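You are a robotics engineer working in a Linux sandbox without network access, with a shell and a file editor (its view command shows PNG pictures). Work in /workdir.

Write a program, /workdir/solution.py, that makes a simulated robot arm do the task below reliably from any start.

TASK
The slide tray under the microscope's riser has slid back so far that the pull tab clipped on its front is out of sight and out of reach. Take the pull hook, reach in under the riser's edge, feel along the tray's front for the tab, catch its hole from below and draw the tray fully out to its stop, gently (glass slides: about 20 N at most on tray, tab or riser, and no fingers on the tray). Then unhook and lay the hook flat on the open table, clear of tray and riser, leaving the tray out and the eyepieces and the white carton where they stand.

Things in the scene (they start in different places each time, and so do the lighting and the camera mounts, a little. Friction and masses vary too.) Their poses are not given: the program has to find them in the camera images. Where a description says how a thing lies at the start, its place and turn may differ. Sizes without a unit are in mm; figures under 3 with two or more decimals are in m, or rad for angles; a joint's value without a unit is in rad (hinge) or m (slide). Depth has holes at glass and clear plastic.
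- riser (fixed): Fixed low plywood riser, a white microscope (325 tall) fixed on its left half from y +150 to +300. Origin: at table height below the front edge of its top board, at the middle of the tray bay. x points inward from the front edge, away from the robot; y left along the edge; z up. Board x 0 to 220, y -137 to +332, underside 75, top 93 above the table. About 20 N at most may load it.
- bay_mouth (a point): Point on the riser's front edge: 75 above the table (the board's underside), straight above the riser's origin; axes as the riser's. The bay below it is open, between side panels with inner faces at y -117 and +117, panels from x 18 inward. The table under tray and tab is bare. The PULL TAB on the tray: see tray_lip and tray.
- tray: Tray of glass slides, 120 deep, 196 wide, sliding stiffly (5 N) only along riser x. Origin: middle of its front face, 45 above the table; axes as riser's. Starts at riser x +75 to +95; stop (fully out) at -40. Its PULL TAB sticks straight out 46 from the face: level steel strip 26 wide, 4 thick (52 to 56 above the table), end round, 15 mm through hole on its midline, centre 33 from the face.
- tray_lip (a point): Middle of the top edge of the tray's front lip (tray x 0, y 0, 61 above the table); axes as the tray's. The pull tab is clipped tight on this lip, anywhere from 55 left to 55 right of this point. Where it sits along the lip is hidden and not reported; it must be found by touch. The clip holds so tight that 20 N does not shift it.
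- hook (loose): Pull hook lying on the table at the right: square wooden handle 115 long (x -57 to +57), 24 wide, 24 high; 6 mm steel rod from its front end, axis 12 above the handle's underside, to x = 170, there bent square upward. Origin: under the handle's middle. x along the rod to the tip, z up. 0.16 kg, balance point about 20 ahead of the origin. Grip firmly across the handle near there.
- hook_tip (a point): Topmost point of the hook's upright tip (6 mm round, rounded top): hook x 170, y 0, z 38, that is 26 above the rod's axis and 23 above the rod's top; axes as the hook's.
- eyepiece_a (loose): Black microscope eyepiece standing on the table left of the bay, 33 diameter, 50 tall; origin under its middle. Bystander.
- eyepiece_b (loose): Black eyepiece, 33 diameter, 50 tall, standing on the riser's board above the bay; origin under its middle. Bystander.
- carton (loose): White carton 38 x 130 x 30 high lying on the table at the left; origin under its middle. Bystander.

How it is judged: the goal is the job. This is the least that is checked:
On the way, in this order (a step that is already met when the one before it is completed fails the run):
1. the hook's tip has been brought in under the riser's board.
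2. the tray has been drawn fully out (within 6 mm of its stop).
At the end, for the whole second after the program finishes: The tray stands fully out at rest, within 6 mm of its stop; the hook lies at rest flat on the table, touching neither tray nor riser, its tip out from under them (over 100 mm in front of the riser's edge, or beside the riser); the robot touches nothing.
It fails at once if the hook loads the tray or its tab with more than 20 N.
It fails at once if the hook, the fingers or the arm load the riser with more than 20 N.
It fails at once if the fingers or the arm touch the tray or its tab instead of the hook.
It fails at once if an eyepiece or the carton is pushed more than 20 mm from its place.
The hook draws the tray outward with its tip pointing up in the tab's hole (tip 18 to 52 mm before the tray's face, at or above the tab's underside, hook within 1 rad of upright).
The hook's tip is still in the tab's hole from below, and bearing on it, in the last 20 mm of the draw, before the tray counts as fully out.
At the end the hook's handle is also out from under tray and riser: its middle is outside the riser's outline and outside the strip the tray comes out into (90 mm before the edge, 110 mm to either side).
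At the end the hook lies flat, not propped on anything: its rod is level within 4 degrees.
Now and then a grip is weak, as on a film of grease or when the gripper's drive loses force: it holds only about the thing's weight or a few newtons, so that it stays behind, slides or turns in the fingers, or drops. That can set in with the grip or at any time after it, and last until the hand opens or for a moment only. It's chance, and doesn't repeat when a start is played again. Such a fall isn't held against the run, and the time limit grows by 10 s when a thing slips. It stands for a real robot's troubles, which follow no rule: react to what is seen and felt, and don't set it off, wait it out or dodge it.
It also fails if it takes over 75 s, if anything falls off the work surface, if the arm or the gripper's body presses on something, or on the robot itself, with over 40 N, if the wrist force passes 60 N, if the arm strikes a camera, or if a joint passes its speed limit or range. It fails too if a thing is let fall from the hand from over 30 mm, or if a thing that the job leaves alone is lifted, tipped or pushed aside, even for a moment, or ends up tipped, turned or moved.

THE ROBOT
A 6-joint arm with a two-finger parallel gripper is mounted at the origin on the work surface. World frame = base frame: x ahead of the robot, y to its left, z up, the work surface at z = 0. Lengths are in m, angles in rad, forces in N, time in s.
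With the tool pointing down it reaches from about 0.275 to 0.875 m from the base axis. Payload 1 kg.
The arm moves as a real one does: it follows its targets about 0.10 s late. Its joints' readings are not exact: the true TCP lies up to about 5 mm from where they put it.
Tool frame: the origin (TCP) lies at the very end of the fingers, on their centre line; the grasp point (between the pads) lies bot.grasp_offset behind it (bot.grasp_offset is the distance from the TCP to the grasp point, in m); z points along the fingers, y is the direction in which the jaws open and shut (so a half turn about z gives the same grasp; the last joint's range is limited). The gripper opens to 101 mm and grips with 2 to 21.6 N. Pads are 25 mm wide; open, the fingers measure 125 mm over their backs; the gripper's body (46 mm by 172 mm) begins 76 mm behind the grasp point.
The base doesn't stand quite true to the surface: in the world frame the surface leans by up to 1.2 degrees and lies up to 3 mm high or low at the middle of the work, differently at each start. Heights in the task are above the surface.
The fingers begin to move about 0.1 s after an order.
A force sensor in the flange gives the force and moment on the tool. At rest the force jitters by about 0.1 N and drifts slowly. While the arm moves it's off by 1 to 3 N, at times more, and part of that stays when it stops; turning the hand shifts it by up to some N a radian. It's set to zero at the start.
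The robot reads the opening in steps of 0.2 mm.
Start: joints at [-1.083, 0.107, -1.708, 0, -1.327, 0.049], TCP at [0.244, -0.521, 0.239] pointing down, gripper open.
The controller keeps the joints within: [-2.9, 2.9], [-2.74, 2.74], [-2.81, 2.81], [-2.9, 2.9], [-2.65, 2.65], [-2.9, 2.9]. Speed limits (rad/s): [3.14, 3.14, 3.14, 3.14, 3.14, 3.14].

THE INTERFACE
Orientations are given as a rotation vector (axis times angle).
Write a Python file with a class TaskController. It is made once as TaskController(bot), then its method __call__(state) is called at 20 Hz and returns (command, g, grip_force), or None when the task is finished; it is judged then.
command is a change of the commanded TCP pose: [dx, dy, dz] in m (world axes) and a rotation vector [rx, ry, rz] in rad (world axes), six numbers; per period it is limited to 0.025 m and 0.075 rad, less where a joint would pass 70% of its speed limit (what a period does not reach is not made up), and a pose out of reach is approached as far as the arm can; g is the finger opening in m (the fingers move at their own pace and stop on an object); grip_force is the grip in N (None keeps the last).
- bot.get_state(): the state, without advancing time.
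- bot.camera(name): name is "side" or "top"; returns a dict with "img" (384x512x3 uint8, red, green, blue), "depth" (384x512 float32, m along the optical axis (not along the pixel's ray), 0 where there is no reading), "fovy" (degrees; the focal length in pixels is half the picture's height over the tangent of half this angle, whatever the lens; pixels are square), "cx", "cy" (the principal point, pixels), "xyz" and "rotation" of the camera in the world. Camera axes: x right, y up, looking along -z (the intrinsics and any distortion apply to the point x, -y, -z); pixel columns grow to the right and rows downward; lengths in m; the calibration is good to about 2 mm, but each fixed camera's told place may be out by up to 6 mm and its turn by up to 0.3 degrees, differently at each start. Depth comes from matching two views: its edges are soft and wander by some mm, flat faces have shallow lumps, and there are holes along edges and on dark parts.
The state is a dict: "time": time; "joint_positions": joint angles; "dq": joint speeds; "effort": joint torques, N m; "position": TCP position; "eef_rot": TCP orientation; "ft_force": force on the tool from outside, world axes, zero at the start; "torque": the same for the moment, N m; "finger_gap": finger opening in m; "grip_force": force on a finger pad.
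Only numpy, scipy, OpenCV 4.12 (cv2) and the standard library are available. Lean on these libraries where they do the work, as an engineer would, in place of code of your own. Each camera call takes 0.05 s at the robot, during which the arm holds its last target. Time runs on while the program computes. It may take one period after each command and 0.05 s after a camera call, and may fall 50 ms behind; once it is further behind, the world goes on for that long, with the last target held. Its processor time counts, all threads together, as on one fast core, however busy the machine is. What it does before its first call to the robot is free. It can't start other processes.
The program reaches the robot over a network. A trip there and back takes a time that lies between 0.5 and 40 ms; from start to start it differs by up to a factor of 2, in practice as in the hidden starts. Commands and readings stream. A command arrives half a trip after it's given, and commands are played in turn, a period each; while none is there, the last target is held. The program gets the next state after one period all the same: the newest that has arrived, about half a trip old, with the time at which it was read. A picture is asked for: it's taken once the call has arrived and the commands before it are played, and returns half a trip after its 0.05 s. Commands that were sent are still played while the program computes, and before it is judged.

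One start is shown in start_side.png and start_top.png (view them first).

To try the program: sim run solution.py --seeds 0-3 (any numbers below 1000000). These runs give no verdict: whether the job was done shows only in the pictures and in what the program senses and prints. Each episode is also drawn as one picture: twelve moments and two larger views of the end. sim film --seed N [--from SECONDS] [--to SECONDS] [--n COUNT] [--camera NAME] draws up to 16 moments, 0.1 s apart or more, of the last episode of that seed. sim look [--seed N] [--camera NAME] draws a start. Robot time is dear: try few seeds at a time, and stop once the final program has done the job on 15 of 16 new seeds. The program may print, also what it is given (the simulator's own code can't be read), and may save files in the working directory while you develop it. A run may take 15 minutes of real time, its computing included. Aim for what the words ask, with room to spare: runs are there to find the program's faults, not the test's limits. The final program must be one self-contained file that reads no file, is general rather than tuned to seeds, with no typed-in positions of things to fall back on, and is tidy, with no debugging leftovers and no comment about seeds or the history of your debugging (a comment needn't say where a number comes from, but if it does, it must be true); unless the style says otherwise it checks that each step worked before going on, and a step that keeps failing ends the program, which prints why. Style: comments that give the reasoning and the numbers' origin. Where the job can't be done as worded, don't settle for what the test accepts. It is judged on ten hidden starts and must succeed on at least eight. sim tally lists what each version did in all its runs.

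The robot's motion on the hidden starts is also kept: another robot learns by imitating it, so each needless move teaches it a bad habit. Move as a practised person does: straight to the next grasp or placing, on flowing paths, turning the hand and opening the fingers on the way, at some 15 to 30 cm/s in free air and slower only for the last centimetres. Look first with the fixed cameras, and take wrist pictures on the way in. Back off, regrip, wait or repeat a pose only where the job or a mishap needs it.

View /workdir/start_side.png

View /workdir/start_top.png

```bash
cd /workdir; ls -la; sim --help; sim run --help; sim look --help; sim film --help; nproc; python3 -c "import matplotlib; print(matplotlib.__version__)"
```

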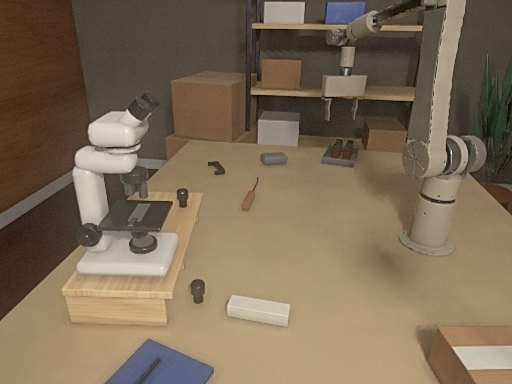

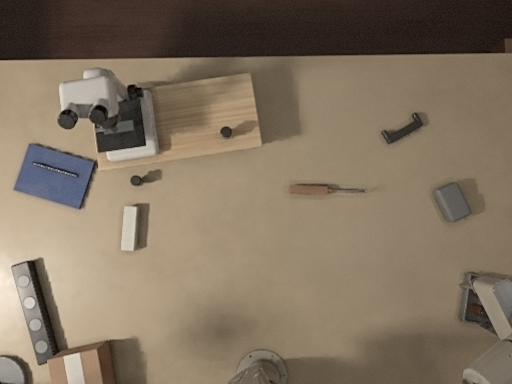

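```text
total 500
drwxr-xr-x  3 agent agent   4096 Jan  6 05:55 .
drwxr-xr-x 23 root  root    4096 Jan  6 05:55 ..
drwxr-xr-x  2 agent agent   4096 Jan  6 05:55 pics
-rw-r--r--  1 agent agent 264431 Jan  1  1970 start_side.png
-rw-r--r--  1 agent agent 233348 Jan  1  1970 start_top.png
usage: sim [-h] {run,look,film,tally} ...

positional arguments:
  {run,look,film,tally}

options:
  -h, --help            show this help message and exit
usage: sim run [-h] [--seeds SEEDS] [--film] program

positional arguments:
  program

options:
  -h, --help     show this help message and exit
  --seeds SEEDS
  --film
usage: sim look [-h] [--seed SEED] [--camera CAMERA]

options:
  -h, --help       show this help message and exit
  --seed SEED
  --camera CAMERA
usage: sim film [-h] [--seed SEED] [--from START] [--to STOP] [--n N]
                [--camera CAMERA]

options:
  -h, --help       show this help message and exit
  --seed SEED
  --from START
  --to STOP
  --n N
  --camera CAMERA
4
Traceback (most recent call last):
  File "<string>", line 1, in <module>
    import matplotlib; print(matplotlib.__version__)
    ^^^^^^^^^^^^^^^^^
ModuleNotFoundError: No module named 'matplotlib'
```

```bash
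cd /workdir; mkdir -p data; cat > cap.py <<'E'
import numpy as np, pickle, time, os
class TaskController:
    def __init__(s,bot):
        s.bot=bot
    def __call__(s,st):
        d={'state':st,'go':s.bot.grasp_offset}
        for n in ('top','side'):
            d[n]=[s.bot.camera(n) for _ in range(3)]
        k=len(os.listdir('/workdir/data'))
        pickle.dump(d,open('/workdir/data/c%d.pkl'%k,'wb'))
        print(k,st,s.bot.grasp_offset,[a for a in dir(s.bot) if a[0]!='_'])
        for n in ('top','side'):
            print({a:b for a,b in d[n][0].items() if a not in('img','depth')})
        return None
E
sim run cap.py --seeds 0-7; ls data pics
```

```text
seed 0: ran (1.77 s)
  peaks (forces smoothed over 0.04 s; joint_speed as a share of its limit): {'wrist_N': 0.37, 'joint_speed': 0.0}
  printed:
    3 {'time': 0.0, 'joint_positions': array([-1.08303109,  0.11610342, -1.70746967,  0.00261257, -1.32780504,
            0.04897417]), 'dq': array([ 0.00027173,  0.00058289, -0.00515574,  0.00028131, -0.00570084,
            0.00020248]), 'effort': array([-9.52746882e-02, -1.62268334e+01,  1.44089972e+01, -6.09568432e-01,
           -1.61053367e-02,  3.61532269e-03]), 'position': array([ 0.24474869, -0.51980986,  0.23312927]), 'eef_rot': array([-2.64516829,  1.68178016,  0.01136984]), 'ft_force': array([0., 0., 0.]), 'torque': array([-5.01934582e-05, -7.06237992e-04,  4.27210706e-04]), 'grip_force': 0.0, 'finger_gap': 0.100672} 0.0115 ['IKError', 'camera', 'get_state', 'grasp_offset']
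    {'fovy': 50.9585616651192, 'cx': 257.77094592988146, 'cy': 189.9546515727208, 'xyz': array([ 0.44264523, -0.02800434,  1.2196747 ]), 'rotation': array([ 0.08747854, -0.07383463, -1.57708504])}
    {'fovy': 54.27480505234716, 'cx': 244.32795243385496, 'cy': 196.2381309848027, 'xyz': array([0.38435586, 1.01077884, 0.56167533]), 'rotation': array([ 0.12269556, -1.60859696, -2.50847663])}
seed 1: ran (1.8 s)
  peaks (forces smoothed over 0.04 s; joint_speed as a share of its limit): {'wrist_N': 0.36, 'joint_speed': 0.0}
  printed:
    0 {'time': 0.0, 'joint_positions': array([-1.08323255,  0.11615052, -1.70749406,  0.00238282, -1.32725613,
            0.04901248]), 'dq': array([ 0.00053456,  0.00100995, -0.00445998,  0.00136189, -0.00493496,
            0.00045066]), 'effort': array([ 2.46032617e-01, -1.62977345e+01,  1.43996131e+01, -5.51436544e-01,
           -1.14830877e-02,  8.36357351e-03]), 'position': array([ 0.24465738, -0.52002852,  0.23309674]), 'eef_rot': array([-2.64537705,  1.68225488,  0.01089273]), 'ft_force': array([0., 0., 0.]), 'torque': array([0.0081857 , 0.00545682, 0.00308446]), 'grip_force': 0.0, 'finger_gap': 0.100672} 0.0115 ['IKError', 'camera', 'get_state', 'grasp_offset']
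    {'fovy': 50.9585616651192, 'cx': 257.77094592988146, 'cy': 189.9546515727208, 'xyz': array([ 0.44524689, -0.00249498,  1.2399915 ]), 'rotation': array([ 0.07593097, -0.07506495, -1.58965167])}
    {'fovy': 54.27480505234716, 'cx': 244.32795243385496, 'cy': 196.2381309848027, 'xyz': array([0.39305223, 1.03191372, 0.56343879]), 'rotation': array([ 0.13169968, -1.62268219, -2.53364776])}
seed 2: ran (1.74 s)
  peaks (forces smoothed over 0.04 s; joint_speed as a share of its limit): {'wrist_N': 0.37, 'joint_speed': 0.0}
  printed:
    2 {'time': 0.0, 'joint_positions': array([-1.08294556,  0.11611126, -1.70748123,  0.00262042, -1.32782126,
            0.04902593]), 'dq': array([-0.00074096,  0.00047829, -0.00322502,  0.00142503, -0.00531156,
           -0.00105686]), 'effort': array([-1.74525734e-01, -1.62353169e+01,  1.44106693e+01, -6.20025768e-01,
           -1.43054356e-02, -6.48655545e-03]), 'position': array([ 0.24479036, -0.51977874,  0.23311843]), 'eef_rot': array([-2.64517491,  1.68172524,  0.01141314]), 'ft_force': array([0., 0., 0.]), 'torque': array([-0.00012566,  0.0011892 ,  0.00089677]), 'grip_force': 0.0, 'finger_gap': 0.100672} 0.0115 ['IKError', 'camera', 'get_state', 'grasp_offset']
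    {'fovy': 50.9585616651192, 'cx': 257.77094592988146, 'cy': 189.9546515727208, 'xyz': array([ 0.43177381, -0.00414709,  1.24263403]), 'rotation': array([ 0.0780688 , -0.09644128, -1.55384084])}
    {'fovy': 54.27480505234716, 'cx': 244.32795243385496, 'cy': 196.2381309848027, 'xyz': array([0.37793703, 1.02703984, 0.5969545 ]), 'rotation': array([ 0.1488541 , -1.58174002, -2.52910309])}
seed 3: ran (1.74 s)
  peaks (forces smoothed over 0.04 s; joint_speed as a share of its limit): {'wrist_N': 0.39, 'joint_speed': 0.0}
  printed:
    1 {'time': 0.0, 'joint_positions': array([-1.08288427,  0.11626205, -1.70748987,  0.00272952, -1.32763972,
            0.04900581]), 'dq': array([-0.00096082,  0.00175523, -0.00334942,  0.00107517, -0.00554783,
           -0.00032519]), 'effort': array([-4.64517429e-01, -1.65163082e+01,  1.43208958e+01, -6.31515282e-01,
           -3.39960418e-02, -1.25252963e-03]), 'position': array([ 0.24487159, -0.51978857,  0.23302256]), 'eef_rot': array([-2.64515266,  1.68161044,  0.01130113]), 'ft_force': array([0., 0., 0.]), 'torque': array([-0.00644415,  0.00100933,  0.00491254]), 'grip_force': 0.0, 'finger_gap': 0.100672} 0.0115 ['IKError', 'camera', 'get_state', 'grasp_offset']
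    {'fovy': 50.9585616651192, 'cx': 257.77094592988146, 'cy': 189.9546515727208, 'xyz': array([ 0.4245213 , -0.01084744,  1.23975494]), 'rotation': array([ 0.08788093, -0.06486079, -1.54650995])}
    {'fovy': 54.27480505234716, 'cx': 244.32795243385496, 'cy': 196.2381309848027, 'xyz': array([0.35283379, 1.03766888, 0.54810949]), 'rotation': array([ 0.15813048, -1.66059989, -2.49802049])}
seed 4: ran (1.78 s)
  peaks (forces smoothed over 0.04 s; joint_speed as a share of its limit): {'wrist_N': 0.51, 'joint_speed': 0.01}
  printed:
    4 {'time': 0.0, 'joint_positions': array([-1.08318522,  0.11629796, -1.72197365,  0.00249743, -1.32681502,
            0.04900209]), 'dq': array([ 0.00026559,  0.01412193, -0.01844595,  0.00404995, -0.00411408,
            0.00029717]), 'effort': array([ 2.02370732e-01, -1.63878741e+01,  1.36480804e+01, -5.66251337e-01,
           -7.94359796e-02, -4.98049297e-03]), 'position': array([ 0.24176679, -0.51444832,  0.22542683]), 'eef_rot': array([-2.63928506,  1.67835988,  0.03007125]), 'ft_force': array([0., 0., 0.]), 'torque': array([ 0.00114314, -0.00213805,  0.01000505]), 'grip_force': 0.0, 'finger_gap': 0.100672} 0.0115 ['IKError', 'camera', 'get_state', 'grasp_offset']
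    {'fovy': 50.9585616651192, 'cx': 257.77094592988146, 'cy': 189.9546515727208, 'xyz': array([ 0.44039641, -0.01256657,  1.24598956]), 'rotation': array([ 0.09047732, -0.07211957, -1.55799428])}
    {'fovy': 54.27480505234716, 'cx': 244.32795243385496, 'cy': 196.2381309848027, 'xyz': array([0.40616263, 1.00619424, 0.57770908]), 'rotation': array([ 0.08777393, -1.61874873, -2.5434383 ])}
seed 5: ran (1.84 s)
  peaks (forces smoothed over 0.04 s; joint_speed as a share of its limit): {'wrist_N': 0.16, 'joint_speed': 0.0}
  printed:
    6 {'time': 0.0, 'joint_positions': array([-1.08298887,  0.10683607, -1.70776804,  0.00263512, -1.32732839,
            0.04898685]), 'dq': array([ 0.00053891,  0.00039033,  0.00186554, -0.00210105, -0.00057636,
            0.00016179]), 'effort': array([-1.55973709e-01, -1.70593273e+01,  1.47388349e+01, -5.96818414e-01,
           -2.03428894e-02,  4.22535760e-03]), 'position': array([ 0.2449117 , -0.52005147,  0.23828982]), 'eef_rot': array([-2.64913672e+00,  1.68423841e+00, -1.52028497e-03]), 'ft_force': array([0., 0., 0.]), 'torque': array([-0.00962877, -0.00338654, -0.00082147]), 'grip_force': 0.0, 'finger_gap': 0.100672} 0.0115 ['IKError', 'camera', 'get_state', 'grasp_offset']
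    {'fovy': 50.9585616651192, 'cx': 257.77094592988146, 'cy': 189.9546515727208, 'xyz': array([ 0.43512566, -0.01312932,  1.22848746]), 'rotation': array([ 0.07628079, -0.07773084, -1.58557321])}
    {'fovy': 54.27480505234716, 'cx': 244.32795243385496, 'cy': 196.2381309848027, 'xyz': array([0.36697494, 1.01809356, 0.58434994]), 'rotation': array([ 0.16878833, -1.62306509, -2.53862586])}
seed 6: ran (1.79 s)
  peaks (forces smoothed over 0.04 s; joint_speed as a share of its limit): {'wrist_N': 0.35, 'joint_speed': 0.0}
  printed:
    5 {'time': 0.0, 'joint_positions': array([-1.08319963,  0.11610298, -1.70749372,  0.00245789, -1.32731063,
            0.04902217]), 'dq': array([ 0.00025868,  0.00181335, -0.00378975,  0.00098114, -0.00565708,
            0.00041906]), 'effort': array([ 1.62418253e-01, -1.62611346e+01,  1.44107020e+01, -5.54776670e-01,
           -7.30862788e-03,  3.70250122e-03]), 'position': array([ 0.24468669, -0.51999642,  0.23312145]), 'eef_rot': array([-2.64532529,  1.68221283,  0.01084531]), 'ft_force': array([0., 0., 0.]), 'torque': array([ 0.00119095, -0.00644372,  0.00444318]), 'grip_force': 0.0, 'finger_gap': 0.100672} 0.0115 ['IKError', 'camera', 'get_state', 'grasp_offset']
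    {'fovy': 50.9585616651192, 'cx': 257.77094592988146, 'cy': 189.9546515727208, 'xyz': array([ 0.47942159, -0.02229987,  1.23516394]), 'rotation': array([ 0.05787825, -0.05581164, -1.55736009])}
    {'fovy': 54.27480505234716, 'cx': 244.32795243385496, 'cy': 196.2381309848027, 'xyz': array([0.39238127, 1.01556212, 0.56913681]), 'rotation': array([ 0.08660679, -1.63729064, -2.49757525])}
seed 7: ran (1.77 s)
  peaks (forces smoothed over 0.04 s; joint_speed as a share of its limit): {'wrist_N': 0.19, 'joint_speed': 0.0}
  printed:
    7 {'time': 0.0, 'joint_positions': array([-1.08294688,  0.10684008, -1.70780769,  0.0026561 , -1.3277542 ,
            0.04899143]), 'dq': array([ 2.43258340e-06, -4.54752700e-04,  1.10559273e-03,  6.79194810e-04,
           -2.47657942e-04, -7.87389392e-04]), 'effort': array([-4.04032184e-01, -1.71302597e+01,  1.47101479e+01, -5.97734076e-01,
           -3.05181541e-02, -1.25207172e-02]), 'position': array([ 0.24487053, -0.51990913,  0.23826574]), 'eef_rot': array([-2.64895372e+00,  1.68406098e+00, -8.95426420e-04]), 'ft_force': array([0., 0., 0.]), 'torque': array([ 0.00759344, -0.00264675, -0.00701106]), 'grip_force': 0.0, 'finger_gap': 0.100672} 0.0115 ['IKError', 'camera', 'get_state', 'grasp_offset']
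    {'fovy': 50.9585616651192, 'cx': 257.77094592988146, 'cy': 189.9546515727208, 'xyz': array([ 0.41006262, -0.03313089,  1.22206772]), 'rotation': array([ 0.12237487, -0.07362729, -1.54034471])}
    {'fovy': 54.27480505234716, 'cx': 244.32795243385496, 'cy': 196.2381309848027, 'xyz': array([0.36032954, 1.0033469 , 0.58413109]), 'rotation': array([ 0.17747375, -1.58130059, -2.57084331])}
8 run
data:
c0.pkl
c1.pkl
c2.pkl
c3.pkl
c4.pkl
c5.pkl
c6.pkl
c7.pkl

pics:
```

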